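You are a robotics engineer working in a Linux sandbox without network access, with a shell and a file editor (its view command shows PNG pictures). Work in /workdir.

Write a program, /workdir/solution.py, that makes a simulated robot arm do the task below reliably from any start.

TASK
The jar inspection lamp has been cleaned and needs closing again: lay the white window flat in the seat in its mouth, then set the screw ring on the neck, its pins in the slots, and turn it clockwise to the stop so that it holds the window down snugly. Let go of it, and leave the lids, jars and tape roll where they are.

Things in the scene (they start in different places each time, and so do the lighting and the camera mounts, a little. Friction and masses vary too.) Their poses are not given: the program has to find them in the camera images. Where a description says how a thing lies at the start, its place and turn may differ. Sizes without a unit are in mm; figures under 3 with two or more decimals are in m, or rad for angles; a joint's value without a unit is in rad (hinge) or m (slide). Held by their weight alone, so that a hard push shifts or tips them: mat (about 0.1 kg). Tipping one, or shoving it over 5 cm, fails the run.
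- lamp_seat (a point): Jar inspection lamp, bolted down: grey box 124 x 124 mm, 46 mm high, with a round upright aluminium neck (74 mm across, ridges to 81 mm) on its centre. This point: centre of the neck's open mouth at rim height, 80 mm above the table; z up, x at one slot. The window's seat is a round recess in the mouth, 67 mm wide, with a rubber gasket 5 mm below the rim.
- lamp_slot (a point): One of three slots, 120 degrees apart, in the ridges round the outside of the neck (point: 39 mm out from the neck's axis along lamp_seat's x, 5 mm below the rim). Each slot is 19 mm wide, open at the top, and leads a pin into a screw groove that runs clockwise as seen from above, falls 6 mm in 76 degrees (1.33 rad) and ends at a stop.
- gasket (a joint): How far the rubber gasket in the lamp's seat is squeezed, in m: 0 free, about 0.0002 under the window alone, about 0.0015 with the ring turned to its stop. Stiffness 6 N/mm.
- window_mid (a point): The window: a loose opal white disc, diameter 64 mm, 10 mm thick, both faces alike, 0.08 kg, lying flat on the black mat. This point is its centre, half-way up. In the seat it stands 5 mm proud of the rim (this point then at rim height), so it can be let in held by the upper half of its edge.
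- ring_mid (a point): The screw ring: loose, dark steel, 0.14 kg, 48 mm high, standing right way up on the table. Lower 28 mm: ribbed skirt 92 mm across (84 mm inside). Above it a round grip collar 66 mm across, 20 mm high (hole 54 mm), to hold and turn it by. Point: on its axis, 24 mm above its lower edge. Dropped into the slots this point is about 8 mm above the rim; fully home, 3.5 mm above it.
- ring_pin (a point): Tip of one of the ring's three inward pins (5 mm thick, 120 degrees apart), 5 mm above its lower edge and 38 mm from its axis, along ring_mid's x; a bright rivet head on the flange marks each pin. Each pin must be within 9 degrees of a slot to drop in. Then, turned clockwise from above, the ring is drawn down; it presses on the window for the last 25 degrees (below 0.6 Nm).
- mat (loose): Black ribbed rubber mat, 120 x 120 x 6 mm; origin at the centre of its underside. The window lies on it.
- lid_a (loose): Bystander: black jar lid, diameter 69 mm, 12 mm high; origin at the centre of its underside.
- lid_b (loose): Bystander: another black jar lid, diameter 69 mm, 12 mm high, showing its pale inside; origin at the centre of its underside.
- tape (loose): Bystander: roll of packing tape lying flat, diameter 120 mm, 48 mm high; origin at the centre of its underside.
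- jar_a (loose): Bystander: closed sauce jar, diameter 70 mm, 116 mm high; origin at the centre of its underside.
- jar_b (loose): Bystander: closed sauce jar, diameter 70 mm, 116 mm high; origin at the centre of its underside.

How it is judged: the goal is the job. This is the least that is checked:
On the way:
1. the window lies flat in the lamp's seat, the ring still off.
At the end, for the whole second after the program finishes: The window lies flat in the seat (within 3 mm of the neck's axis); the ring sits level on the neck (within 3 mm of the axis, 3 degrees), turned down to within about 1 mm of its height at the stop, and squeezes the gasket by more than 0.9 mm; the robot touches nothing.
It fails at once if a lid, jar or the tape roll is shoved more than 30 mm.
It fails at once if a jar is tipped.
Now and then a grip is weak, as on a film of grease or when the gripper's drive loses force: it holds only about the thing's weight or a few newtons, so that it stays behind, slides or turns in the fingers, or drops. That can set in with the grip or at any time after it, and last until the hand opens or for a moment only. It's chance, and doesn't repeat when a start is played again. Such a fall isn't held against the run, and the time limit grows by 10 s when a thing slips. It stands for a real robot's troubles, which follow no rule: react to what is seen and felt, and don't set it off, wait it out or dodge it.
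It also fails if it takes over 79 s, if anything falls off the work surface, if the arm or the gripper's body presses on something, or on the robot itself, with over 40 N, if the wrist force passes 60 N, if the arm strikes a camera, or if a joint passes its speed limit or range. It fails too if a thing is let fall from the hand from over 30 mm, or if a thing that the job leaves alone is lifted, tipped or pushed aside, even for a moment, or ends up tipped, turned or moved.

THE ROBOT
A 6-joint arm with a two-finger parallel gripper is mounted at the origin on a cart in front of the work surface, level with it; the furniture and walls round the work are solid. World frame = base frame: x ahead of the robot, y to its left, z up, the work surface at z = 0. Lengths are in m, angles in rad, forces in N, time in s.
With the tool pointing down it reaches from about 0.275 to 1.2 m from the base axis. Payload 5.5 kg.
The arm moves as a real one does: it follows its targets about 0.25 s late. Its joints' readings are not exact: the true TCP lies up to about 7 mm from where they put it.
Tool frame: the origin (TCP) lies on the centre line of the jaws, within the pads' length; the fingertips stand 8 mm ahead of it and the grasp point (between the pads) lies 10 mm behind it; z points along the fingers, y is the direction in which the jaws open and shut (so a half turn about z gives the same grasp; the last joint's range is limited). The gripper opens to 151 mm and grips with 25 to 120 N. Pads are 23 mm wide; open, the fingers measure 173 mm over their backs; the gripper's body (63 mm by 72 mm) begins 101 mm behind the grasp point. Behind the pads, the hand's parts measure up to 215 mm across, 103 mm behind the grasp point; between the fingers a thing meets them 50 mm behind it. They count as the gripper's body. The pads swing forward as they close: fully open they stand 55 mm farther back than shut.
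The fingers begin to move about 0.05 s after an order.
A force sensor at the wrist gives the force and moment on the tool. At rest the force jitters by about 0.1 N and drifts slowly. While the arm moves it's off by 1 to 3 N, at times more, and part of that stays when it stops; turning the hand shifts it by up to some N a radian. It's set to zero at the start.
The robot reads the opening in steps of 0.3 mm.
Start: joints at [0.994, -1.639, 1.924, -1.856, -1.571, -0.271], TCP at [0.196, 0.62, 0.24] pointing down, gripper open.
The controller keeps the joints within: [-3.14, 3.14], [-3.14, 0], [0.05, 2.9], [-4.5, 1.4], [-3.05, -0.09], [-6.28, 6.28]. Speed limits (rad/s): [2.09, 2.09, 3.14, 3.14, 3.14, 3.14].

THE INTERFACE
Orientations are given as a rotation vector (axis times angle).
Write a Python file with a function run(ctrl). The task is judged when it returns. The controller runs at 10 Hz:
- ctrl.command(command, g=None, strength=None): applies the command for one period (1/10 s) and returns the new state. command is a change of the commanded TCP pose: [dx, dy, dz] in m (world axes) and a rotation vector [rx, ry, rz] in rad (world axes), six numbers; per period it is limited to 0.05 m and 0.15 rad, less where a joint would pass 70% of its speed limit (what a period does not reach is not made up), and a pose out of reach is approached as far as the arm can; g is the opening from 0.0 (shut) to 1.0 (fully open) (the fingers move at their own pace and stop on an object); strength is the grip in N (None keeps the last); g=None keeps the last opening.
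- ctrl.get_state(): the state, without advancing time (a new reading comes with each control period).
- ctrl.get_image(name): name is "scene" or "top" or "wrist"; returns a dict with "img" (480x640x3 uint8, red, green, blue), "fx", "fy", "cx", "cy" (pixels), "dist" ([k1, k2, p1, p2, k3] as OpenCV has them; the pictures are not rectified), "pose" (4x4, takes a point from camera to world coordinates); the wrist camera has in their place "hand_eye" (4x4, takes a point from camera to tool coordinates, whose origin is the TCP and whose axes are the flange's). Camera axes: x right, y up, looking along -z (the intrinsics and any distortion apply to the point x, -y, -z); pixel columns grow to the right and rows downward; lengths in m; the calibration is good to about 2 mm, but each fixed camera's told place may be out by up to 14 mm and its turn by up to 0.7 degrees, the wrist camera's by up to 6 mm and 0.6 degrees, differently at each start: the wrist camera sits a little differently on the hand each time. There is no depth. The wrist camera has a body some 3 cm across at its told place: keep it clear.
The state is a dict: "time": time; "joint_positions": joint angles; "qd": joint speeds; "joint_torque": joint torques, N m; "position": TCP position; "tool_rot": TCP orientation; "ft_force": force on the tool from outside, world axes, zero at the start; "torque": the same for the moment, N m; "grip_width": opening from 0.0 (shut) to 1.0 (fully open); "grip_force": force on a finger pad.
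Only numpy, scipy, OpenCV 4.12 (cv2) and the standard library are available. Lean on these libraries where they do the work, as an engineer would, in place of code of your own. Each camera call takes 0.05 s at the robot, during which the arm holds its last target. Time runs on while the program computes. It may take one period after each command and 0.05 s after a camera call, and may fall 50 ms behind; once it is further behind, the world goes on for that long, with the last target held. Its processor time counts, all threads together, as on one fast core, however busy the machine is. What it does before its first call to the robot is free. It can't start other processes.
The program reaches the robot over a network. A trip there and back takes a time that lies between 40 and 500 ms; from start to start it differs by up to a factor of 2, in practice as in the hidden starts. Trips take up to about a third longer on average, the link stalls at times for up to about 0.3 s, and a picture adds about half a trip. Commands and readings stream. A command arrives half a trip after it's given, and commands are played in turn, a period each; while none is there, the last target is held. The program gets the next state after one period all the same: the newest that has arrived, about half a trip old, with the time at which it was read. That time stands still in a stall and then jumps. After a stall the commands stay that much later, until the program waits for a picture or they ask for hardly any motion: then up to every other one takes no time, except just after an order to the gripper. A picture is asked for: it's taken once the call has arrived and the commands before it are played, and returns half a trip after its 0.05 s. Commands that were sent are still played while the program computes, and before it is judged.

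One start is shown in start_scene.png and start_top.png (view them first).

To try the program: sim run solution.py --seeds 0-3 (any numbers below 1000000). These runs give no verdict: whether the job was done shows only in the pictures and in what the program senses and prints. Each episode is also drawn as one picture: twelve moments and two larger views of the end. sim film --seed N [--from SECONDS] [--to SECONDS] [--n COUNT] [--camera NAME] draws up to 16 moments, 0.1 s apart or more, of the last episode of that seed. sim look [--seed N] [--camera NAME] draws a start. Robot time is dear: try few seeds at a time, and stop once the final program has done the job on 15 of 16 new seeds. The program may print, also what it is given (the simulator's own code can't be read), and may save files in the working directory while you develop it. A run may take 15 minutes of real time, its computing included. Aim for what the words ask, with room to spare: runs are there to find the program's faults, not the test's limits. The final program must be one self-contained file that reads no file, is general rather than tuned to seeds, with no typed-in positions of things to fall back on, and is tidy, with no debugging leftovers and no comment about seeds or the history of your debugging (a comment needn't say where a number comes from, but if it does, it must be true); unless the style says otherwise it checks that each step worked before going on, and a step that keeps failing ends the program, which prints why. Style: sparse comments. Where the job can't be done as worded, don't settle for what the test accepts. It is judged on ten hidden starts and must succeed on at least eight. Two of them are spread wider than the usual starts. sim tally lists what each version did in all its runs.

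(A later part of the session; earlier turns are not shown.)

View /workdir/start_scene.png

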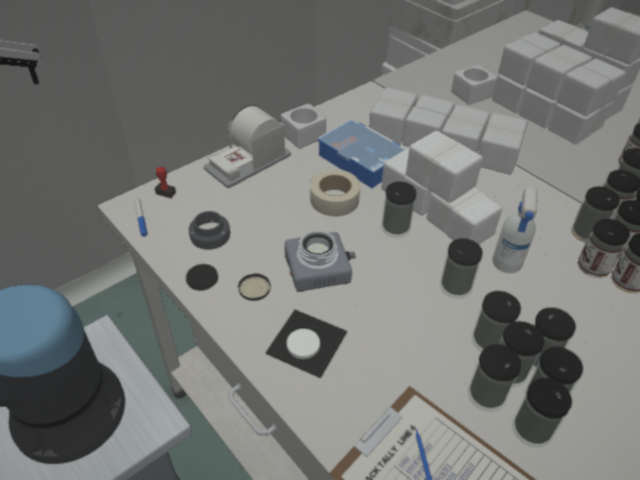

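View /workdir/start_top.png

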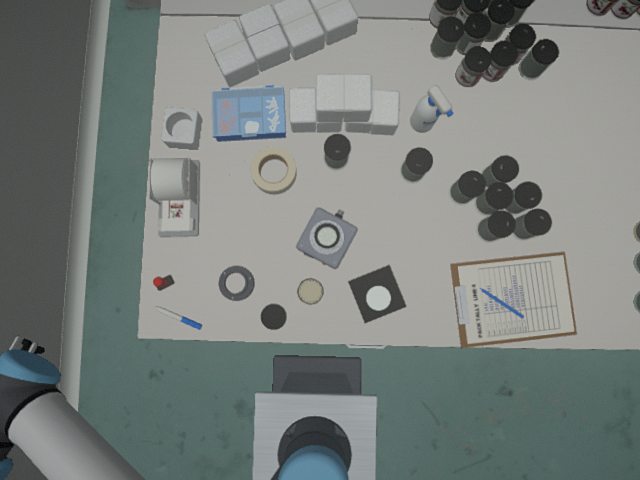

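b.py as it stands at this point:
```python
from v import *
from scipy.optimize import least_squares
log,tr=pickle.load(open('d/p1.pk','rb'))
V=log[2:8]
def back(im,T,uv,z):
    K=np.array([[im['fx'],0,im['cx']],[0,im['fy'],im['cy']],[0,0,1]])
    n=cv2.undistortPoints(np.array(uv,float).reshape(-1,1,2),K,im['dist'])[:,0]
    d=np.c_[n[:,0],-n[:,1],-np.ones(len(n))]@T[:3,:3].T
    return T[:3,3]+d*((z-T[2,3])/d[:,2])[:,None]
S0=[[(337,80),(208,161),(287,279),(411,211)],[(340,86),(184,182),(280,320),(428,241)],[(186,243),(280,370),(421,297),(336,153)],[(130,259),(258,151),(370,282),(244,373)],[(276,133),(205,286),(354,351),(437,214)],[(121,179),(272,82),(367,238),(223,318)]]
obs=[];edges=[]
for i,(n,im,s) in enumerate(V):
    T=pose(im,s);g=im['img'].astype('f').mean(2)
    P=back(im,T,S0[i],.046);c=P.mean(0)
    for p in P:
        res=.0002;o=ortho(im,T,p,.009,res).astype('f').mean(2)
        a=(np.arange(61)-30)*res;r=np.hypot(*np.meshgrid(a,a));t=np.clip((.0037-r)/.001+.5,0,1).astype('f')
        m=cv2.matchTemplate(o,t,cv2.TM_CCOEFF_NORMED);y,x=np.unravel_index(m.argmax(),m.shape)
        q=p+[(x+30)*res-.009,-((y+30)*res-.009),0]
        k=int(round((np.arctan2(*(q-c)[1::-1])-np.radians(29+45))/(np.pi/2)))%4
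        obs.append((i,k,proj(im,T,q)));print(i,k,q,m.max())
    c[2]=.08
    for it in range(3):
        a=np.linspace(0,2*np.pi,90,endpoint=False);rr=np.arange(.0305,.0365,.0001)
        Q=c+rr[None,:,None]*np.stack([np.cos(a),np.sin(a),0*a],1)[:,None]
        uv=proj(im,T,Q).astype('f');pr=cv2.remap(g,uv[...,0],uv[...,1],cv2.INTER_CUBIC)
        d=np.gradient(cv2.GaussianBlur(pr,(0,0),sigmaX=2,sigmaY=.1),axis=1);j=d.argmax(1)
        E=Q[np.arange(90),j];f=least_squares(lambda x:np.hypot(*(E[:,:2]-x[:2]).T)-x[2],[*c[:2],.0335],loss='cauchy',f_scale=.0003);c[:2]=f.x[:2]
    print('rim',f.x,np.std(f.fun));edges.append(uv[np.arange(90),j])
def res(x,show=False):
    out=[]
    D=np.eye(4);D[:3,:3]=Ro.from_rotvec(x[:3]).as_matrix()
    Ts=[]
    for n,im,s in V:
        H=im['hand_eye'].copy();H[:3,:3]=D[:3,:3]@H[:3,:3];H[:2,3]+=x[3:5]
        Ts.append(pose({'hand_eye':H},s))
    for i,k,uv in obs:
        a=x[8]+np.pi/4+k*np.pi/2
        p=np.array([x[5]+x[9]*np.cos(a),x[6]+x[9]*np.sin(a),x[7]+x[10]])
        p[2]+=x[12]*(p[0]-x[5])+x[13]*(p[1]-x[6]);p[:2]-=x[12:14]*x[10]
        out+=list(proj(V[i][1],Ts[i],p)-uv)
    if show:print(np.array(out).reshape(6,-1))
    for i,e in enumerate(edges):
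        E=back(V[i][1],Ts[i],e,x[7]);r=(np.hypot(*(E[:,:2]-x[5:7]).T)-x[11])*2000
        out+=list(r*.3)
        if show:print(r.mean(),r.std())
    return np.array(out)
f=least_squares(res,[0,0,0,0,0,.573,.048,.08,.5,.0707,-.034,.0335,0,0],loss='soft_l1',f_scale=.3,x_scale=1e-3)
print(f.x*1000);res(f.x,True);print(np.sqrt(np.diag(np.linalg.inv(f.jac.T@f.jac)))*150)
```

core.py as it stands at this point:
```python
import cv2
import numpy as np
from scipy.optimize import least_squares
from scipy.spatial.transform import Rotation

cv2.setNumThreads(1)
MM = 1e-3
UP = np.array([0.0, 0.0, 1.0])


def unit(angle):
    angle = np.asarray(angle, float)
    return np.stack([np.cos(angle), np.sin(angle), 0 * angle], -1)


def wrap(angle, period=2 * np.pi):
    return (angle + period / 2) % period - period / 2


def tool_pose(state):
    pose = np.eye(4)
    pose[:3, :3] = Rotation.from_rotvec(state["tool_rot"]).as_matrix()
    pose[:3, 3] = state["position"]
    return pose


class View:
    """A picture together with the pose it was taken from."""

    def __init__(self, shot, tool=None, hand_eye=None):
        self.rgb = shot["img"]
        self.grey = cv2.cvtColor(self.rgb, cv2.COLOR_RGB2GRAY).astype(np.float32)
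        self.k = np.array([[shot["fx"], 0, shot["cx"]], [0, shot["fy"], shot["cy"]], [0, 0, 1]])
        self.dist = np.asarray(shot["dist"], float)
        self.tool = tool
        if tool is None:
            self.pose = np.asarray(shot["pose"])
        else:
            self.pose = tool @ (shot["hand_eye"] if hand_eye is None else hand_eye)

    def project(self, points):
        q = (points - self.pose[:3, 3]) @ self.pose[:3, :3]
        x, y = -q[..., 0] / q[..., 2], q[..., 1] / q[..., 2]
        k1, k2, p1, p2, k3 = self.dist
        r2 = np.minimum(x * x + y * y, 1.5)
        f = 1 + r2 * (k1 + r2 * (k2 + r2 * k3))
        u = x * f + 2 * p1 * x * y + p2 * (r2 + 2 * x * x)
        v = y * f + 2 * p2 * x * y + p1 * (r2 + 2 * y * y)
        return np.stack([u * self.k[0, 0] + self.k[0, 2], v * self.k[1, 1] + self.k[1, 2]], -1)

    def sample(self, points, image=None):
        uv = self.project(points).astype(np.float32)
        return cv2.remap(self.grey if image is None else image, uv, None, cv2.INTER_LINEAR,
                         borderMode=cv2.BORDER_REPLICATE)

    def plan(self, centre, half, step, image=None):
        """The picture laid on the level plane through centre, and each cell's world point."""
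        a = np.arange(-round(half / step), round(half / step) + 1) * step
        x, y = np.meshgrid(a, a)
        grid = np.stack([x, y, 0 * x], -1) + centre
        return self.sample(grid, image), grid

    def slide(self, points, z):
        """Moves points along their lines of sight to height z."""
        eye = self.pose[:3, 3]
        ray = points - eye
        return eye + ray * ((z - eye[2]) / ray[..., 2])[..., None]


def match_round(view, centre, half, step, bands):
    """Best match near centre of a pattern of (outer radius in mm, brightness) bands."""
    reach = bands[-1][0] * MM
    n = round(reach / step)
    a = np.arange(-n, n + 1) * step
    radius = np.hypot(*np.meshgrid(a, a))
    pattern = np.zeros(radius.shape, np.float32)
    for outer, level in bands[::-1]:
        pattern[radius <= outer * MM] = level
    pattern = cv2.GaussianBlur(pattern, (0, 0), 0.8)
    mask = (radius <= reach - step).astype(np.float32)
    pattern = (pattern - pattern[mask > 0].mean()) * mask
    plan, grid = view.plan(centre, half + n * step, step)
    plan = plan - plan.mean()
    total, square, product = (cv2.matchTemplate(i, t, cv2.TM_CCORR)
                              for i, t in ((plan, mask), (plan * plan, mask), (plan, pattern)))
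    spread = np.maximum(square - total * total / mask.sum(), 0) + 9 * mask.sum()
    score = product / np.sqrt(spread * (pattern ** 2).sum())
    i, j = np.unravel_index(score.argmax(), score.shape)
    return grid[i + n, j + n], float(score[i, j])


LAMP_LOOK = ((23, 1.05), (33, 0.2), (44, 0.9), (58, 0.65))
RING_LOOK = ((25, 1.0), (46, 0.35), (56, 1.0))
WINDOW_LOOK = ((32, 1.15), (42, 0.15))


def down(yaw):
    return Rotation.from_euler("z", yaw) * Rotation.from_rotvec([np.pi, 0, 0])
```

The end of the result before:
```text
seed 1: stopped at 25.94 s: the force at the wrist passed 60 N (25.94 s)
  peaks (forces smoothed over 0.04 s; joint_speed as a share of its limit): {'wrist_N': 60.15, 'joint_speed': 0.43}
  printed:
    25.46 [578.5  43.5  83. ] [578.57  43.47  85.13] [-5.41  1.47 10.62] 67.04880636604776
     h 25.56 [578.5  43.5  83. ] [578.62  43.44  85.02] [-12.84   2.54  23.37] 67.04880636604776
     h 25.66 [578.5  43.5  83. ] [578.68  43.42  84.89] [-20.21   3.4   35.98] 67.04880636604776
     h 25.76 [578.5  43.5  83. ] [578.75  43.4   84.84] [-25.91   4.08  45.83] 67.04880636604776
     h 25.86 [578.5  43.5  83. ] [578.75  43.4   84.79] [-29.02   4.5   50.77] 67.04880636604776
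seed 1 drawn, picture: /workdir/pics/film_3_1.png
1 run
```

```bash
cd /workdir; python3 - <<'E'
s=open('arm0.py').read()
s=s[:s.index('    def touch')]+'''    def touch(self,zmin,lead,F):
        for i in range(2):self.step()
        f0=self.state['ft_force'].copy();t0=self.state['time'];z0=self.p[2]
        while self.p[2]>zmin and self.state['ft_force'][2]-f0[2]<F:
            self.step((0,0,np.clip(self.state['position'][2]-lead-self.p[2],-lead/4,0)));s=self.state;
            if s['ft_force'][2]-f0[2]>1: print(round(s['time'],2),self.p*1e3,s['position']*1e3,s['ft_force']-f0,s['grip_width']*151)
        print('speed',(z0-self.p[2])/(self.state['time']-t0)*1e3)
        self.step((0,0,.002))
        for i in range(6):
            self.step();s=self.state;print(' h',round(s['time'],2),self.p*1e3,s['position']*1e3,s['ft_force']-f0,s['grip_width']*151)
        self.save()
    def save(self): pickle.dump((self.log,self.tr),open('d/p2.pk','wb'))
'''
open('arm0.py','w').write(s)
E
cat core.py arm0.py - > probe.py <<'E'
def run(ctrl):
    np.set_printoptions(precision=2,suppress=True)
    a=Arm(ctrl);top=View(ctrl.get_image('top'))
    L=np.array([.5785,.0435,0]);W=np.array([.434,-.205,0]);G=np.array([.463,.282,0])
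    for d,z,y in[((0,0),.06,1.57),((0,0),.06,0),((0,0),.06,-1.57),((0.04,0),.12,0)]:
        if not a.log:a.move(G+[0,0,.14],y,g=.75,settle=False)
        a.move(G+[*d,z],y);a.snap('ring')
    a.move(L+[0,0,.13],0,g=1,settle=False)
    for d,z,y in[((.06,.08),.11,0),((-.04,-.09),.11,0),((0,0),.22,0),((0,0),.10,1.57),((0,0),.10,3.14),((0,0),.1,0)]:
        a.move(L+[*d,z],y);a.snap('lamp')
    a.move(L+[0,0,.1],0,g=67/151);a.move(L+[0,0,.089],0);a.snap('f');a.touch(.065,.0012,3)
    a.move(L+[0,0,.12],0,settle=False)
    a.move(W+[0,0,.12],0,settle=False)
    for d,z,y in[((0,0),.04,1.57),((0,0),.04,-1.57),((0.04,0),.1,0),((0,0),.04,0)]:
        a.move(W+[*d,z],y,g=.75);a.snap('win')
    a.save()
    a.move(W+[0,0,.04],0,g=0);a.move(W+[0,0,.04],0);a.move(W+[0,0,.032],0);a.touch(.01,.0012,3)
    a.move(W+[0,0,.032],0,g=80/151);a.move(W+[0,0,.028],0);a.snap('f');a.move(W+[0,0,.013],0);a.touch(-.005,.0012,3);a.snap('f')
    a.save()
E
sim run probe.py --seeds 1
```

```text
seed 1: ran (60.38 s)
  peaks (forces smoothed over 0.04 s; joint_speed as a share of its limit): {'wrist_N': 28.16, 'joint_speed': 0.44}
  printed:
    32.89 [578.5  43.5  84.2] [578.54  43.48  85.22] [-2.62  0.27  4.59] 67.04880636604776
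    speed 2.5243718344046706
     h 33.08 [578.5  43.5  86.2] [578.6   43.43  85.1 ] [-8.9   1.13 14.99] 67.04880636604776
     h 33.18 [578.5  43.5  86.2] [578.59  43.47  85.15] [-6.87  0.72 11.  ] 67.04880636604776
     h 33.29 [578.5  43.5  86.2] [578.51  43.5   85.37] [-0.43 -0.38  0.35] 67.04880636604776
     h 33.39 [578.5  43.5  86.2] [578.5   43.5   85.72] [-0.52 -0.47  0.05] 67.04880636604776
     h 33.49 [578.5  43.5  86.2] [578.5   43.48  85.96] [-0.72 -0.33  0.14] 67.04880636604776
     h 33.59 [578.5  43.5  86.2] [578.51  43.5   86.11] [-0.73 -0.29  0.12] 67.04880636604776
    51.07 [ 434.   -205.     27.01] [ 434.03 -205.07   28.07] [-2.85  2.1   7.72] 0.0
    speed 2.496767749353925
     h 51.27 [ 434.   -205.     29.01] [ 434.08 -205.19   27.95] [-10.53   8.15  25.41] 0.0
     h 51.37 [ 434.   -205.     29.01] [ 434.04 -205.16   28.01] [-7.17  5.7  16.68] 0.0
     h 51.47 [ 434.   -205.     29.01] [ 434.02 -205.02   28.2 ] [-0.22  0.31  0.22] 0.0
     h 51.57 [ 434.   -205.     29.01] [ 434.03 -205.03   28.56] [-0.15 -0.    0.13] 0.0
     h 51.67 [ 434.   -205.     29.01] [ 434.   -205.     28.77] [-0.34  0.18  0.01] 0.0
     h 51.77 [ 434.   -205.     29.01] [ 434.01 -205.01   28.91] [-0.17  0.21 -0.04] 0.0
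    58.04 [ 434.   -205.      6.14] [ 434.04 -205.03    7.13] [-1.3   1.28  3.66] 79.89982758620691
    speed 2.457385948472067
     h 58.24 [ 434.   -205.      8.14] [ 434.09 -205.17    6.87] [-5.24  5.19 14.58] 79.89982758620691
     h 58.34 [ 434.   -205.      8.14] [ 434.1  -205.17    6.96] [-4.07  4.51 10.9 ] 79.89982758620691
     h 58.42 [ 434.   -205.      8.14] [ 434.01 -205.01    7.22] [-0.34  0.4   0.73] 79.89982758620691
     h 58.53 [ 434.   -205.      8.14] [ 434.03 -205.02    7.64] [-0.09  0.25  0.32] 79.89982758620691
     h 58.64 [ 434.   -205.      8.14] [ 434.   -205.01    7.9 ] [-0.14 -0.12  0.46] 79.89982758620691
     h 58.74 [ 434.   -205.      8.14] [ 434.   -204.98    8.02] [-0.07 -0.12  0.25] 79.89982758620691
seed 1 drawn, picture: /workdir/pics/film_4_1.png
1 run
```

```bash
cd /workdir; cat > vis.py <<'E'


SCREW_RADIUS = 69.3 * MM
SCREW_DEPTH = 33.3 * MM
SEAT_RADIUS = 33.8 * MM


def trace_edge(view, centre, radius, angles, sign, span):
    """Points near a level circle where the picture brightens (sign 1) or darkens (-1) outward."""
    step = 0.15 * MM
    n = int(span / step) + 4
    radii = radius + np.arange(-n, n + 1) * step
    out = unit(angles)
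    along = unit(angles + np.pi / 2)[:, None] * 0.4 * MM
    points = centre + radii[:, None] * out[:, None]
    profile = sum(view.sample(points + k * along) for k in (-1, 0, 1)) / 3
    slope = sign * np.gradient(gaussian_filter1d(profile, 2.0, axis=1), axis=1)[:, 3:-3]
    rows, j = np.arange(len(angles)), slope[:, 1:-1].argmax(1) + 1
    a, b, c = slope[rows, j - 1], slope[rows, j], slope[rows, j + 1]
    good = (b > 0.8) & (b > a) & (b > c)
    shift = 0.5 * (a - c) / np.minimum(a - 2 * b + c, -1e-6)
    return (centre + (radii[j + 3] + shift * step)[:, None] * out)[good]


def find_spot(view, point, radius, reach):
    """Centre of the bright round spot nearest to point, and how well it matches."""
    step = 0.2 * MM
    r = radius / MM
    return match_round(view, point, reach, step, ((r, 1.0), (1.6 * r, 0.0)))


def find_screws(view, centre):
    """The lamp's lid screws, counter-clockwise, as seen on the plane of the lid."""
    angles = np.radians(np.arange(360))
    radii = SCREW_RADIUS + np.arange(-12, 13) * MM
    lid = centre - SCREW_DEPTH * UP
    band = view.sample(lid + radii[:, None, None] * unit(angles))
    spots = cv2.morphologyEx(cv2.GaussianBlur(band, (0, 0), 1.2), cv2.MORPH_TOPHAT, np.ones((13, 11)))
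    spots = cv2.GaussianBlur(spots, (0, 0), 1.5)[8:-8].max(0)
    first = angles[np.sort(spots.reshape(4, 90), 0)[:3].sum(0).argmax()]
    found = [find_spot(view, lid + SCREW_RADIUS * unit(first + k * np.pi / 2), 3.7 * MM, 5 * MM)
             for k in range(4)]
    return np.array([p for p, score in found if score > 0.55]), first, [s for p,s in found]
E
sed -i 's/^from scipy.optimize/from scipy.ndimage import gaussian_filter1d\nfrom scipy.optimize/' core.py
cat core.py vis.py > lib.py
cat > b2.py <<'E'
from lib import *
import pickle,time
np.set_printoptions(precision=3,suppress=True,linewidth=160)
log=pickle.load(open('d/p1.pk','rb'))[0][2:]+pickle.load(open('d/p2.pk','rb'))[0]
V=[];O=[];E=[]
A=np.linspace(0,2*np.pi,90,endpoint=False)
for n,im,s in log:
    if n!='lamp':continue
    t=time.time()
    v=View(im,tool_pose(s));c,sc=match_round(v,np.array([.578,.043,.075]),.03,.001,LAMP_LOOK)
    c=v.slide(c,.08)
    for sp in (.003,.002,.001):
        e=trace_edge(v,c,.034,A,1,sp);f=least_squares(lambda x:np.hypot(*(e[:,:2]-x[:2]).T)-x[2],[*c[:2],.0335],loss='cauchy',f_scale=.0003);c[:2]=f.x[:2]
    S,first,scs=find_screws(v,c);print(sc,f.x*1e3,len(e),np.degrees(first),np.array(scs),time.time()-t)
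    ks=np.round((np.arctan2(*(S-c).T[1::-1])-np.radians(75))/(np.pi/2))
    V.append((v,im));O.append((ks,v.project(S)));E.append((e-v.pose[:3,3])@v.pose[:3,:3])
def he(x):
    H=im['hand_eye'].copy();H[:3,:3]=Rotation.from_rotvec(x[:3]).as_matrix()@H[:3,:3];H[:2,3]+=x[3:5];return H
def res(x,show=False):
    out=[];Rl=Rotation.from_rotvec([x[12],x[13],0]).as_matrix()
    for (v,im),(ks,uv),e in zip(V,O,E):
        v.pose=v.tool@he(x);v.k[0,0]=v.k[1,1]=im['fx']*(1+x[14])
        r=v.project(x[5:8]+(x[9]*unit(x[8]+ks*np.pi/2)+x[10]*UP)@Rl.T)-uv;out+=list(r.ravel())
        q=v.slide((e*[1,1,1+x[14]])@v.pose[:3,:3].T+v.pose[:3,3],x[7]);r2=(np.hypot(*(q-x[5:8])[:,:2].T)-x[11])*2000;out+=list(r2*.3)
        if show:print(r.ravel(),r2.mean(),r2.std())
    return np.array(out+[x[14]*FW])
for FW in (1e4,1):
  f=least_squares(res,[0,0,0,0,0,.578,.043,.08,1.3,.0693,-.034,.0335,0,0,0],loss='soft_l1',f_scale=.3,x_scale=1e-3)
  print(f.x*1000);res(f.x,FW>1);print(np.sqrt(np.diag(np.linalg.inv(f.jac.T@f.jac)))*150,f.cost)
  if FW>1:pickle.dump((he(f.x),f.x),open('d/he1.pk','wb'))
E
python3 b2.py
```

```text
0.8172935247421265 [573.615  48.625  33.815] 90 76.0 [0.715 0.7   0.709 0.722] 0.09662795066833496
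0.7537317872047424 [573.624  48.548  33.962] 88 76.0 [0.66  0.708 0.677 0.678] 0.0714561939239502
0.6472926139831543 [574.441  37.551  34.051] 89 76.0 [0.686 0.706 0.731 0.667] 0.06861352920532227
0.6363285183906555 [584.712  37.571  34.112] 89 76.0 [0.688 0.722 0.644 0.75 ] 0.06942486763000488
0.6793649792671204 [574.523  44.928  34.12 ] 58 76.0 [0.691 0.725 0.702 0.674] 0.0878140926361084
0.7355316281318665 [584.545  49.501  34.069] 87 76.0 [0.702 0.661 0.681 0.697] 0.07038164138793945
0.3784004747867584 [578.638  48.928  33.957] 37 47.0 [0.334 0.494 0.182 0.333] 0.08926105499267578
Traceback (most recent call last):
  File "/workdir/b2.py", line 15, in <module>
    ks=np.round((np.arctan2(*(S-c).T[1::-1])-np.radians(75))/(np.pi/2))
                              ~^~
ValueError: operands could not be broadcast together with shapes (0,) (3,)
```

```bash
cd /workdir; python3 - <<'E'
s=open('core.py').read()
s=s.replace('''def match_round(view, centre, half, step, bands):
    """Best match near centre of a pattern of (outer radius in mm, brightness) bands."""''','''def match_round(view, centre, half, step, bands, hole=0.0):
    """Best match near centre of a pattern of (outer radius in mm, brightness) bands."""''')
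s=s.replace("mask = (radius <= reach - step).astype","mask = ((radius <= reach - step) & (radius >= hole)).astype")
s=s.replace("RING_LOOK =","SEAT_LOOK = ((33.5, 0.2), (38, 1.0))\nRING_LOOK =")
open('core.py','w').write(s)
s=open('b2.py').read()
s=s.replace("np.array([.578,.043,.075]),.03,.001,LAMP_LOOK)","np.array([.578,.043,.08]),.03,.001,SEAT_LOOK,.028)").replace("    ks=np","    if len(S)<2:continue\n    ks=np")
open('b2.py','w').write(s)
E
cat core.py vis.py > lib.py; python3 b2.py
```

```text
0.9668768048286438 [573.615  48.626  33.814] 90 76.0 [0.715 0.7   0.709 0.722] 0.07165837287902832
0.9536617398262024 [573.623  48.547  33.963] 88 76.0 [0.66  0.708 0.677 0.678] 0.07298135757446289
0.9494518041610718 [574.438  37.55   34.05 ] 90 76.0 [0.687 0.705 0.731 0.666] 0.06920027732849121
0.9512875080108643 [584.712  37.571  34.112] 89 76.0 [0.688 0.722 0.644 0.75 ] 0.07218313217163086
0.9459080696105957 [572.014  41.195  34.04 ] 90 76.0 [0.69  0.726 0.7   0.673] 0.06940078735351562
0.9511901140213013 [584.545  49.501  34.069] 87 76.0 [0.702 0.661 0.681 0.697] 0.067596435546875
0.4375191628932953 [571.923  47.582  34.067] 47 75.0 [0.707 0.243 0.335 0.688] 0.0756673812866211
0.945988118648529 [573.735  50.371  33.978] 89 75.0 [0.277 0.699 0.633 0.653] 0.061681270599365234
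0.9708247780799866 [573.308  49.225  33.655] 90 76.0 [0.707 0.746 0.698 0.69 ] 0.06343388557434082
0.9588810205459595 [574.041  37.942  34.043] 89 76.0 [0.693 0.712 0.713 0.67 ] 0.06518840789794922
0.9547019600868225 [585.023  38.773  34.095] 89 76.0 [0.683 0.711 0.684 0.68 ] 0.06702876091003418
0.948334813117981 [573.136  48.939  33.999] 90 76.0 [0.674 0.703 0.65  0.657] 0.0697183609008789
[  -3.369    3.838   -0.056    3.362    3.803  579.134   43.813   83.676 1323.83    68.266  -32.871   33.367   -2.225   -5.252   -0.   ]
[-0.002  0.107 -0.097  0.301 -0.411 -0.096 -0.268  0.25 ] -0.14385684865157483 0.4461976947548274
[-0.21   0.084 -0.032  0.375  0.031  0.002 -0.029 -0.063] -0.06842644072024001 0.4003530634316275
[-0.006 -0.039 -0.104 -0.253 -0.098  0.141 -0.111  0.116] 0.028249998658053107 0.46157148944247056
[-0.022 -0.222  0.363 -0.193  0.063  0.033  0.09  -0.101] 0.09751841477428945 0.43305557956258317
[ 0.009 -0.137 -0.055  0.054  0.216 -0.013 -0.283 -0.054] 0.05491257545854365 0.4042174870575683
[ 0.256 -0.012  0.119 -0.039  0.131  0.109  0.209  0.125] 0.07554963138821176 0.4524050086686466
[ 0.068 -0.282  0.13  -0.55 ] 0.01678619818983276 0.7117684821638988
[-0.183 -0.091 -0.171 -0.349 -0.198 -0.437] -0.08495051708211075 0.43228255243992814
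[ 0.141  0.079 -0.055  0.083  0.245  0.078  0.26   0.048] -0.3002534267178878 0.4190271111124986
[0.301 0.161 0.224 0.237 0.099 0.208 0.093 0.211] 0.02656154565485198 0.4018302333396382
[-0.215  0.062  0.105  0.275  0.103  0.289 -0.182  0.069] 0.12496036942873974 0.4273666489795783
[ 0.182 -0.248  0.085  0.133 -0.102 -0.296  0.123 -0.089] -0.049169768051741496 0.38937883390100614
[0.272 0.278 0.289 0.081 0.083 0.013 0.013 0.065 0.357 0.024 0.058 0.012 0.442 0.451 0.015] 9.399897162013389
[  -3.425    3.764   -0.077    3.302    3.788  579.133   43.812   83.904 1323.822   68.271  -32.859   33.368   -2.222   -5.281   -0.935]
[0.289 0.307 0.292 0.133 0.087 0.013 0.013 0.402 0.357 0.025 0.062 0.012 0.442 0.454 1.63 ] 9.396193156406845
```

```bash
cd /workdir; sed -i 's/^SCREW_RADIUS = .*/SCREW_RADIUS = 68.25 * MM/; s/^SCREW_DEPTH = .*/SCREW_DEPTH = 32.9 * MM/; s/^SEAT_RADIUS = .*/SEAT_RADIUS = 33.37 * MM/' vis.py; cat core.py vis.py > lib.py
cat > b3.py <<'E'
from lib import *
import pickle,time
np.set_printoptions(precision=2,suppress=True,linewidth=160)
log=pickle.load(open('d/p1.pk','rb'))[0][2:]+pickle.load(open('d/p2.pk','rb'))[0]
H,_=pickle.load(open('d/he1.pk','rb'))
A=np.linspace(0,2*np.pi,120,endpoint=False)
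# radius, dz, sign, facing range
M={'win':([.434,-.205,.019],[(.032,0,-1,-1,-.02),(.032,-.010,-1,.1,1)]),
'ring':([.463,.282,.0515],[(.027,0,-1,.0,1),(.027,-.024,-1,-1,-.2),(.027,0,1,-1,-.2),(.046,-.02,1,-1,-.05),(.046,-.048,1,.05,1),(.033,0,-1,.08,1),(.033,-.02,1,.08,1)])}
ims=[]
for name,(c0,cs) in M.items():
  D=[]
  for n,im,s in log:
    if n!=name:continue
    v=View(im,tool_pose(s),H);c=np.array(c0);img=cv2.resize(im['img'][...,::-1],None,fx=2,fy=2);d=[]
    for k,(r,dz,sg,lo,hi) in enumerate(cs):
        ray=v.pose[:3,3]-(c+r*unit(A));f=(ray*unit(A)).sum(1)/ray[:,2];a=A[(f>lo)&(f<hi)]
        if len(a)<3:continue
        e=trace_edge(v,c+dz*UP,r,a,sg,.0015);d.append((k,e))
        for u in v.project(e):cv2.circle(img,tuple((u*2+.5).round().astype(int)),1,[(0,0,255),(0,255,0),(255,0,0),(0,255,255),(255,0,255),(255,255,0),(0,128,255)][k],-1)
    u=(v.project(c)*2).astype(int);ims.append(cv2.getRectSubPix(img,(480,480),tuple(u.astype(float)-[0,20])));D.append((v,d))
  def res(x,show=False):
    o=[]
    for v,d in D:
      for k,e in d:
        r=np.hypot(*(v.slide(e,x[2]+x[4+2*k])-x[:3])[:,:2].T)-x[3+2*k];o+=list(r*1e3)
        if show:print(k,len(r),'%.2f %.2f'%(np.median(r)*1e3,np.median(abs(r-np.median(r)))*1e3),end=' | ')
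      if show:print()
    return np.r_[o,x[4]*1e5,(x[3:]-x0[3:])*100]
  x0=np.r_[c0,np.array([c[:2] for c in cs]).ravel()]
  f=least_squares(res,x0,loss='cauchy',f_scale=.2,x_scale=1e-3);print(f.x*1e3);res(f.x,True)
ims+=[ims[0]*0]
cv2.imwrite('m.png',np.vstack([np.hstack(ims[i:i+4]) for i in (0,4,8)]))
E
python3 b3.py
```

View /workdir/m.png

```text
[ 433.56 -204.52   19.12   32.01    0.     31.43  -10.96]
0 73 -0.12 0.09 | 1 26 -0.04 0.29 | 
0 71 0.06 0.09 | 1 27 -0.10 0.21 | 
0 71 -0.01 0.09 | 1 36 0.04 0.13 | 
0 68 0.05 0.15 | 1 41 -0.00 0.14 | 
0 71 0.03 0.10 | 1 37 -0.06 0.11 | 
[460.75 282.24  48.98  26.72  -0.    27.45 -20.79  27.3    1.85  45.77 -18.83  46.39 -41.9   32.78   3.1   33.01 -15.56]
0 18 0.03 0.08 | 1 9 -0.06 0.15 | 2 25 -0.04 0.17 | 3 77 -0.06 0.11 | 4 3 0.20 0.07 | 5 1 0.81 0.00 | 6 0 nan nan | 
0 25 0.05 0.12 | 1 34 -0.07 0.06 | 2 34 -0.03 0.14 | 3 36 -0.08 0.07 | 4 32 0.10 0.07 | 5 29 0.00 0.11 | 6 27 0.03 0.08 | 
0 27 -0.06 0.08 | 1 30 -0.01 0.06 | 2 37 0.07 0.17 | 3 36 -0.01 0.07 | 4 29 -0.04 0.06 | 5 27 -0.15 0.12 | 6 25 -0.07 0.08 | 
0 23 -0.05 0.06 | 1 11 0.05 0.06 | 2 26 0.01 0.11 | 3 73 0.06 0.08 | 4 7 0.08 0.04 | 5 3 -0.07 0.13 | 6 4 -0.01 0.07 | 
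0 25 0.11 0.10 | 1 36 0.06 0.05 | 2 30 0.03 0.12 | 3 32 0.07 0.09 | 4 32 -0.06 0.08 | 5 30 0.09 0.12 | 6 27 0.04 0.11 | 
0 36 -0.05 0.10 | 1 12 -0.00 0.09 | 2 30 -0.24 0.24 | 3 69 -0.01 0.13 | 4 7 -0.08 0.04 | 5 6 0.32 0.15 | 6 11 0.31 0.29 | 
numpy/_core/fromnumeric.py:3860: RuntimeWarning: Mean of empty slice.
  return _methods._mean(a, axis=axis, dtype=dtype,
numpy/_core/_methods.py:144: RuntimeWarning: invalid value encountered in scalar divide
  ret = ret.dtype.type(ret / rcount)
```

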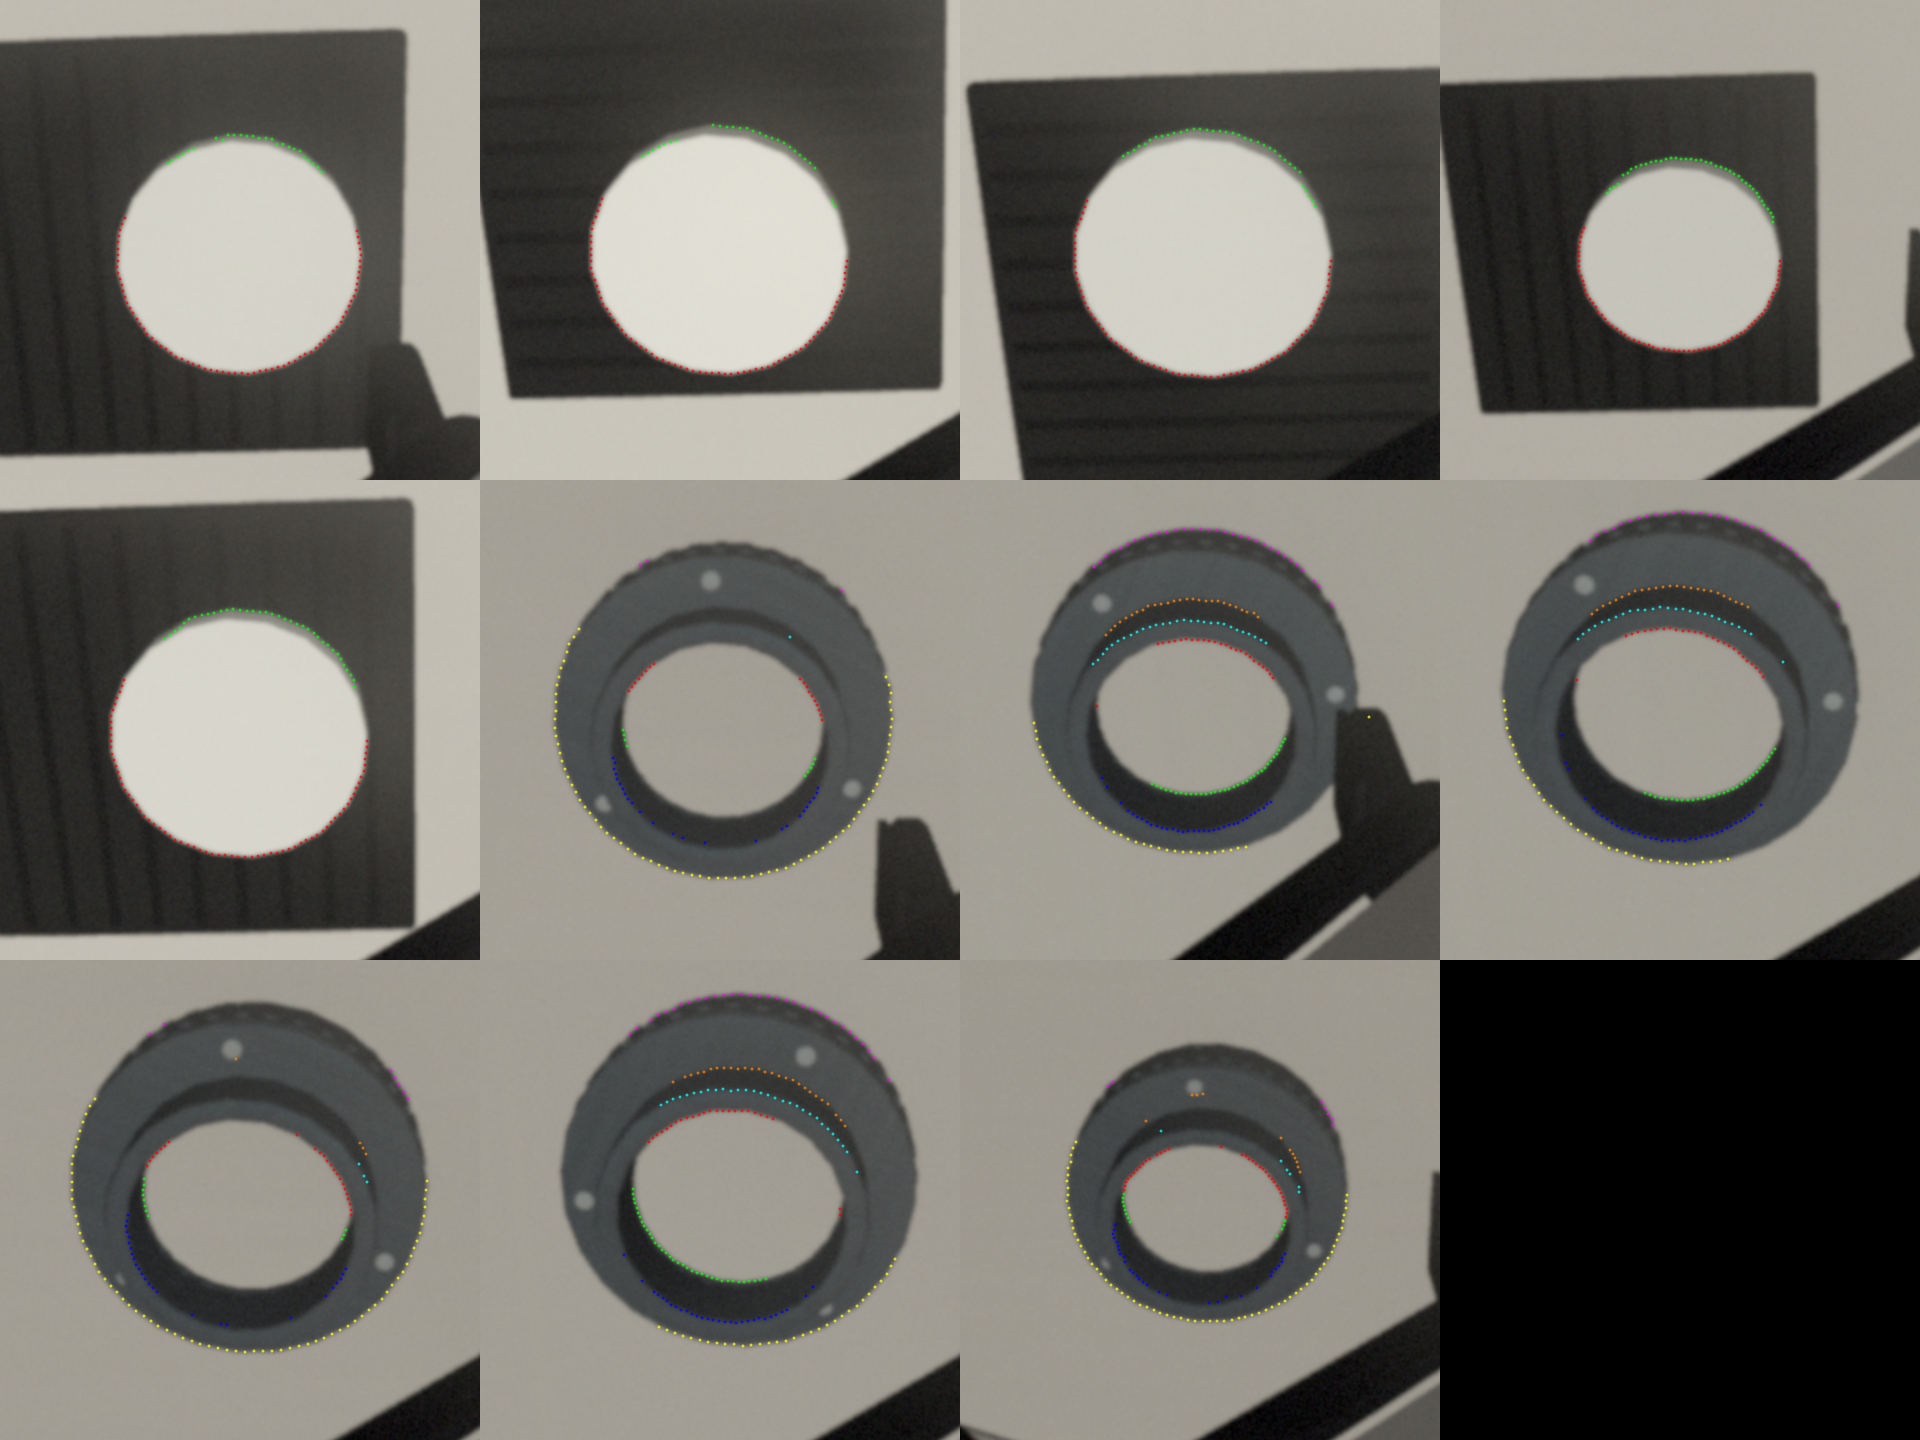

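```bash
cd /workdir; cat >> vis.py <<'E'


# Visible edges: radius, height from the top face (mm), sign of the step in brightness, and the
# range of slope (out over up) of the line of sight for which the edge shows.
SEAT_EDGES = ((33.37, 0, 1, -9, 9),)
WINDOW_EDGES = ((32, 0, -1, -9, 0.0), (32, 0, -1, 0.16, 9))
RING_EDGES = ((27, 0, -1, 0.0, 9), (27, 0, 1, -9, -0.2), (27, -24, -1, -9, -0.25),
              (33, 0, -1, 0.1, 9), (33, -20, 1, 0.1, 9),
              (45.8, -20, 1, -9, -0.05), (45.8, -48, 1, 0.08, 9))


def fit_round(view, edges, guess, spans=(3, 1.5, 0.8), height_sd=3 * MM, jaw_axis=None):
    """Centre of an upright round thing's top face, and the share of its edges seen there."""
    angles = np.linspace(0, 2 * np.pi, 120, endpoint=False)
    if jaw_axis is not None:
        angles = angles[np.abs(wrap(angles - jaw_axis, np.pi)) > 0.5]
    centre = np.array(guess, float)
    for span in spans:
        points, shape, wanted = [], [], 0
        for radius, height, sign, low, high in edges:
            middle = centre + height * MM * UP
            ray = view.pose[:3, 3] - middle - radius * MM * unit(angles)
            slope = (ray * unit(angles)).sum(1) / ray[:, 2]
            arc = angles[(slope > low) & (slope < high)]
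            if len(arc):
                found = trace_edge(view, middle, radius * MM, arc, sign, span * MM)
                points.extend(found)
                shape.extend([(radius * MM, height * MM)] * len(found))
                wanted += len(arc)
        if len(points) < 15:
            return centre, 0.0
        points, shape = np.array(points), np.array(shape)

        def misfit(c):
            off = view.slide(points, c[2] + shape[:, 1]) - c
            return np.r_[(np.hypot(off[:, 0], off[:, 1]) - shape[:, 0]) / MM,
                         np.full(25, 0.1 * (c[2] - guess[2]) / height_sd)]

        fit = least_squares(misfit, centre, loss="cauchy", f_scale=0.3 * span, x_scale=MM,
                            max_nfev=12, xtol=1e-5)
        centre = fit.x
    return centre, float((np.abs(fit.fun[:-25]) < 0.45).sum() / wanted)
E
cat core.py vis.py > lib.py
cat > b4.py <<'E'
from lib import *
import pickle,time
np.set_printoptions(precision=2,suppress=True,linewidth=160)
log=pickle.load(open('d/p1.pk','rb'))[0][2:]+pickle.load(open('d/p2.pk','rb'))[0]
H,x=pickle.load(open('d/he1.pk','rb'))
for name,c0,look,z,ed in(('win',[.43,-.2,.016],WINDOW_LOOK,0,WINDOW_EDGES),('ring',[.46,.28,.048],RING_LOOK,.013,RING_EDGES)):
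  for n,im,s in log:
    if n!=name:continue
    t=time.time();v=View(im,tool_pose(s),H);c,sc=match_round(v,np.array(c0)+[0,0,.003-z],.03,.001,look);c[2]+=z
    print(n,c*1e3,round(sc,2),[(f[0]*1e3,round(f[1],2)) for f in (fit_round(v,ed,c,height_sd=sd) for sd in (.001,.03))],time.time()-t)
A=np.radians(np.arange(0,360,.5));ims=[]
for n,im,s in log:
    if n!='lamp':continue
    v=View(im,tool_pose(s),H)
    ims.append(np.vstack([v.sample(x[5:8]-dz*UP+np.arange(.044,.034,-.00025)[:,None,None]*unit(A)) for dz in (.001,.005)]+[np.zeros((3,720))]))
cv2.imwrite('m.png',cv2.resize(np.vstack(ims[:6]+ims[-2:])*1.4,None,fx=2,fy=2))
A=np.radians(np.arange(0,360,.5));ims=[]
for n,im,s in log:
    if n!='ring':continue
    v=View(im,tool_pose(s),H)
    ims.append(v.sample(np.array([.4606,.2823,.0315])+np.arange(.046,.034,-.00025)[:,None,None]*unit(A)))
cv2.imwrite('m2.png',cv2.resize(np.vstack(ims)*1.4,None,fx=2,fy=2))
E
python3 b4.py
```

View /workdir/m.png

View /workdir/m2.png

```text
win [ 434. -205.   19.] 0.99 [(array([ 433.61, -204.5 ,   18.83]), 1.0), (array([ 433.59, -204.49,   18.77]), 1.0)] 0.05161023139953613
win [ 434. -204.   19.] 0.98 [(array([ 433.47, -204.56,   19.18]), 1.0), (array([ 433.47, -204.54,   19.23]), 1.0)] 0.037573814392089844
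win [ 433. -205.   19.] 0.99 [(array([ 433.59, -204.44,   18.96]), 1.0), (array([ 433.59, -204.43,   18.95]), 1.0)] 0.038846731185913086
win [ 434. -204.   19.] 0.98 [(array([ 433.61, -204.28,   19.23]), 1.0), (array([ 433.65, -204.29,   19.31]), 1.0)] 0.035798072814941406
win [ 434. -205.   19.] 0.99 [(array([ 433.34, -204.47,   18.87]), 1.0), (array([ 433.33, -204.47,   18.84]), 1.0)] 0.03873634338378906
ring [464. 282.  51.] 0.91 [(array([460.24, 282.35,  50.68]), 0.59), (array([460.16, 282.37,  50.46]), 0.6)] 0.08399176597595215
ring [461. 287.  51.] 0.78 [(array([460.48, 281.92,  50.91]), 0.53), (array([460.48, 281.91,  50.89]), 0.53)] 0.08834195137023926
ring [462. 286.  51.] 0.88 [(array([460.33, 281.75,  50.68]), 0.55), (array([460.32, 281.69,  50.56]), 0.56)] 0.09372544288635254
ring [465. 281.  51.] 0.88 [(array([460.11, 282.32,  50.87]), 0.54), (array([470.36, 279.25,  66.87]), 0.2)] 0.09348106384277344
ring [460. 278.  51.] 0.88 [(array([460.55, 282.68,  50.63]), 0.59), (array([460.56, 282.72,  50.51]), 0.62)] 0.09004020690917969
ring [465. 281.  51.] 0.83 [(array([459.71, 282.19,  49.89]), 0.51), (array([459.55, 282.2 ,  49.43]), 0.53)] 0.08387231826782227
[ WARN:0@1.432] global loadsave.cpp:1063 imwrite_ Unsupported depth image for selected encoder is fallbacked to CV_8U.
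```

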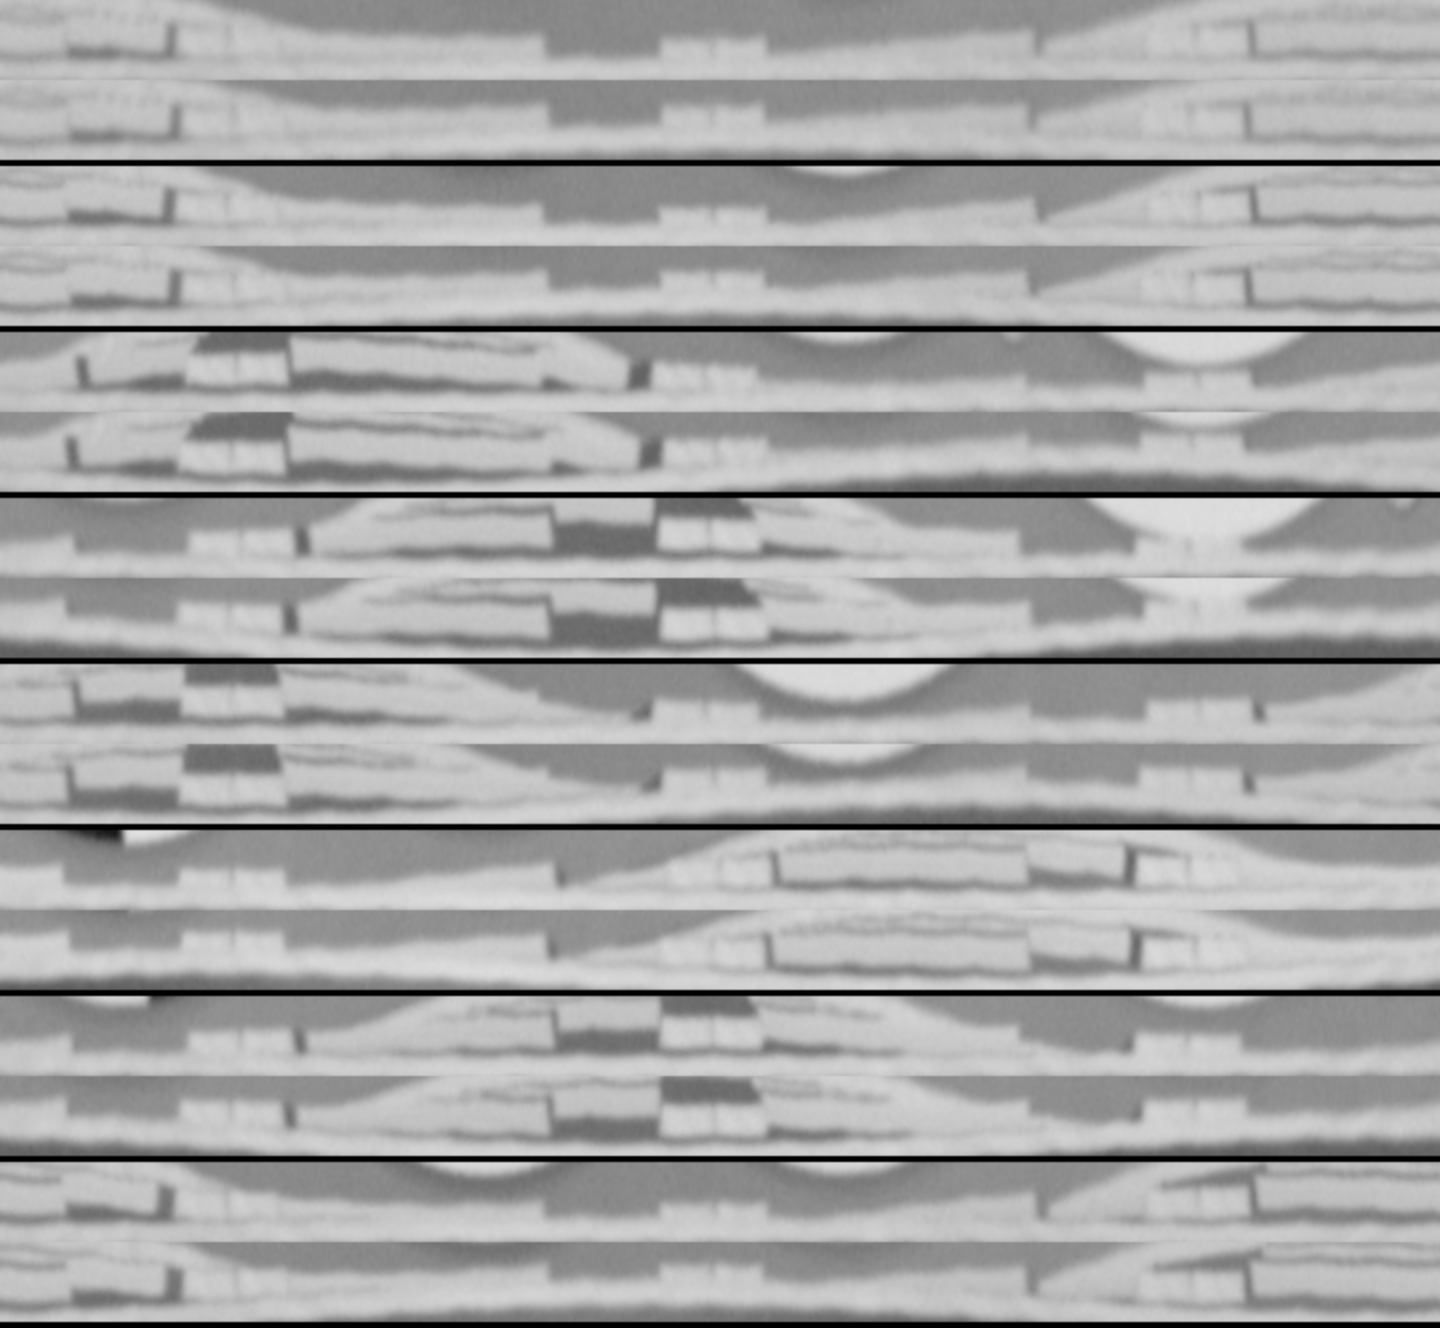

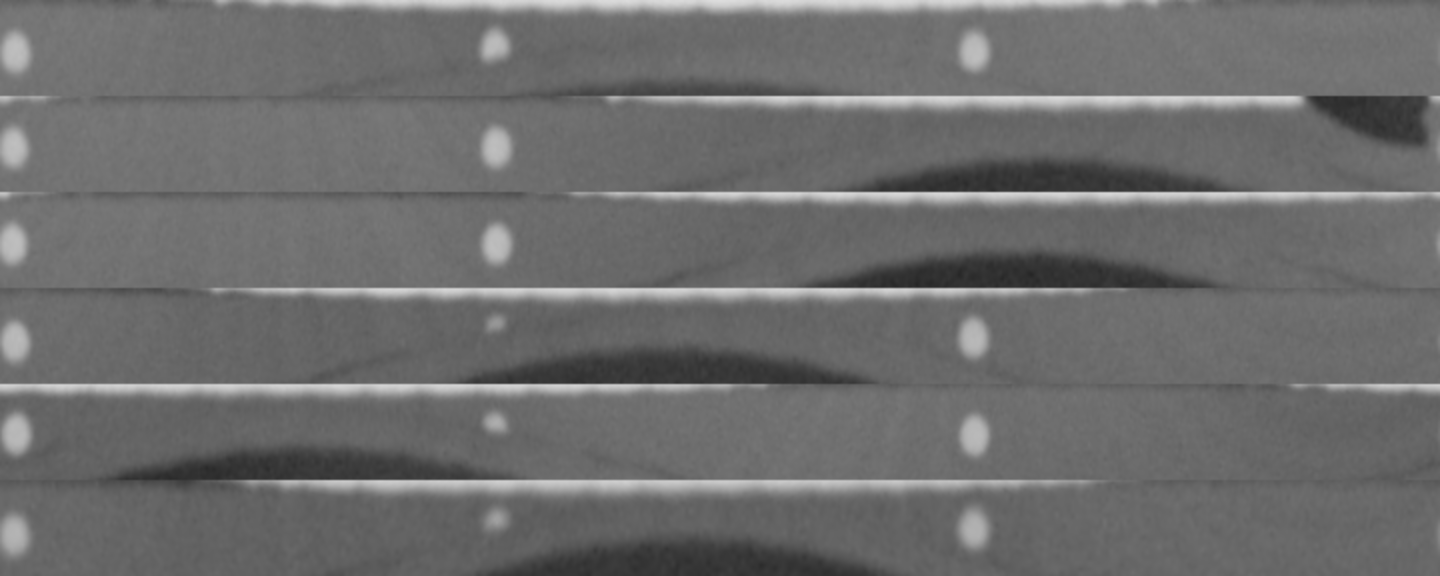

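```bash
cd /workdir; sed -i "s/\[.463,.282,.0515\]/[.4604,.2822,.0508]/; s/(.027,-.024,-1,-1,-.2)/(.027,-.022,-1,-1,-.25)/; s/(.046,-.048,1,.05,1)/(.046,-.045,1,.08,1)/" b3.py; python3 b3.py 2>&1 | tail -7
python3 - <<'E'
from lib import *
import pickle
log=pickle.load(open('d/p1.pk','rb'))[0][2:]+pickle.load(open('d/p2.pk','rb'))[0]
H,x=pickle.load(open('d/he1.pk','rb'))
for n,im,s in log:
    if n=='ring':
        v=View(im,tool_pose(s),H)
        print([ (lambda r:((r[0][:2]*1e3-[460.4,282.2]).round(1),round(r[1],2)))(match_round(v,np.array([.46,.28,.051-z]),.03,.001,RING_LOOK)) for z in (.013,.02,.025)])
E
```

```text
[460.51 282.24  49.3   26.86  -0.    27.68 -21.56  27.27   1.63  45.85 -19.59  46.22 -43.25  32.54   2.19  32.9  -16.03]
0 47 -0.01 0.07 | 1 43 -0.18 0.07 | 2 49 -0.06 0.13 | 3 77 -0.13 0.12 | 4 24 0.12 0.16 | 5 33 0.01 0.11 | 6 33 -0.02 0.14 | 
0 51 0.10 0.12 | 1 47 -0.04 0.04 | 2 53 -0.02 0.11 | 3 64 -0.04 0.10 | 4 35 0.07 0.08 | 5 41 0.00 0.13 | 6 41 0.07 0.10 | 
0 50 -0.05 0.11 | 1 48 0.05 0.05 | 2 53 0.02 0.09 | 3 74 0.04 0.10 | 4 33 -0.02 0.07 | 5 40 -0.13 0.11 | 6 40 -0.07 0.13 | 
0 49 -0.08 0.08 | 1 49 -0.02 0.07 | 2 53 0.03 0.11 | 3 73 0.04 0.09 | 4 33 0.03 0.07 | 5 39 -0.09 0.12 | 6 39 0.01 0.09 | 
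0 50 0.11 0.11 | 1 48 0.07 0.08 | 2 53 0.03 0.12 | 3 74 0.12 0.12 | 4 32 -0.09 0.09 | 5 39 0.15 0.07 | 6 39 0.03 0.11 | 
0 52 -0.15 0.15 | 1 48 0.04 0.11 | 2 52 -0.08 0.21 | 3 68 -0.10 0.09 | 4 40 -0.05 0.09 | 5 44 0.00 0.21 | 6 44 -0.13 0.17 | 
[(array([ 3.6, -0.2]), 0.91), (array([ 0.6, -0.2]), 0.91), (array([-1.4,  0.8]), 0.88)]
[(array([0.6, 4.8]), 0.78), (array([0.6, 0.8]), 0.77), (array([-0.4, -2.2]), 0.74)]
[(array([1.6, 3.8]), 0.88), (array([0.6, 0.8]), 0.87), (array([-0.4, -2.2]), 0.83)]
[(array([ 4.6, -1.2]), 0.88), (array([ 0.6, -0.2]), 0.86), (array([-2.4,  0.8]), 0.83)]
[(array([-0.4, -4.2]), 0.88), (array([-0.4, -1.2]), 0.87), (array([0.6, 1.8]), 0.84)]
[(array([ 4.6, -1.2]), 0.83), (array([ 0.6, -0.2]), 0.81), (array([-2.4,  0.8]), 0.79)]
```

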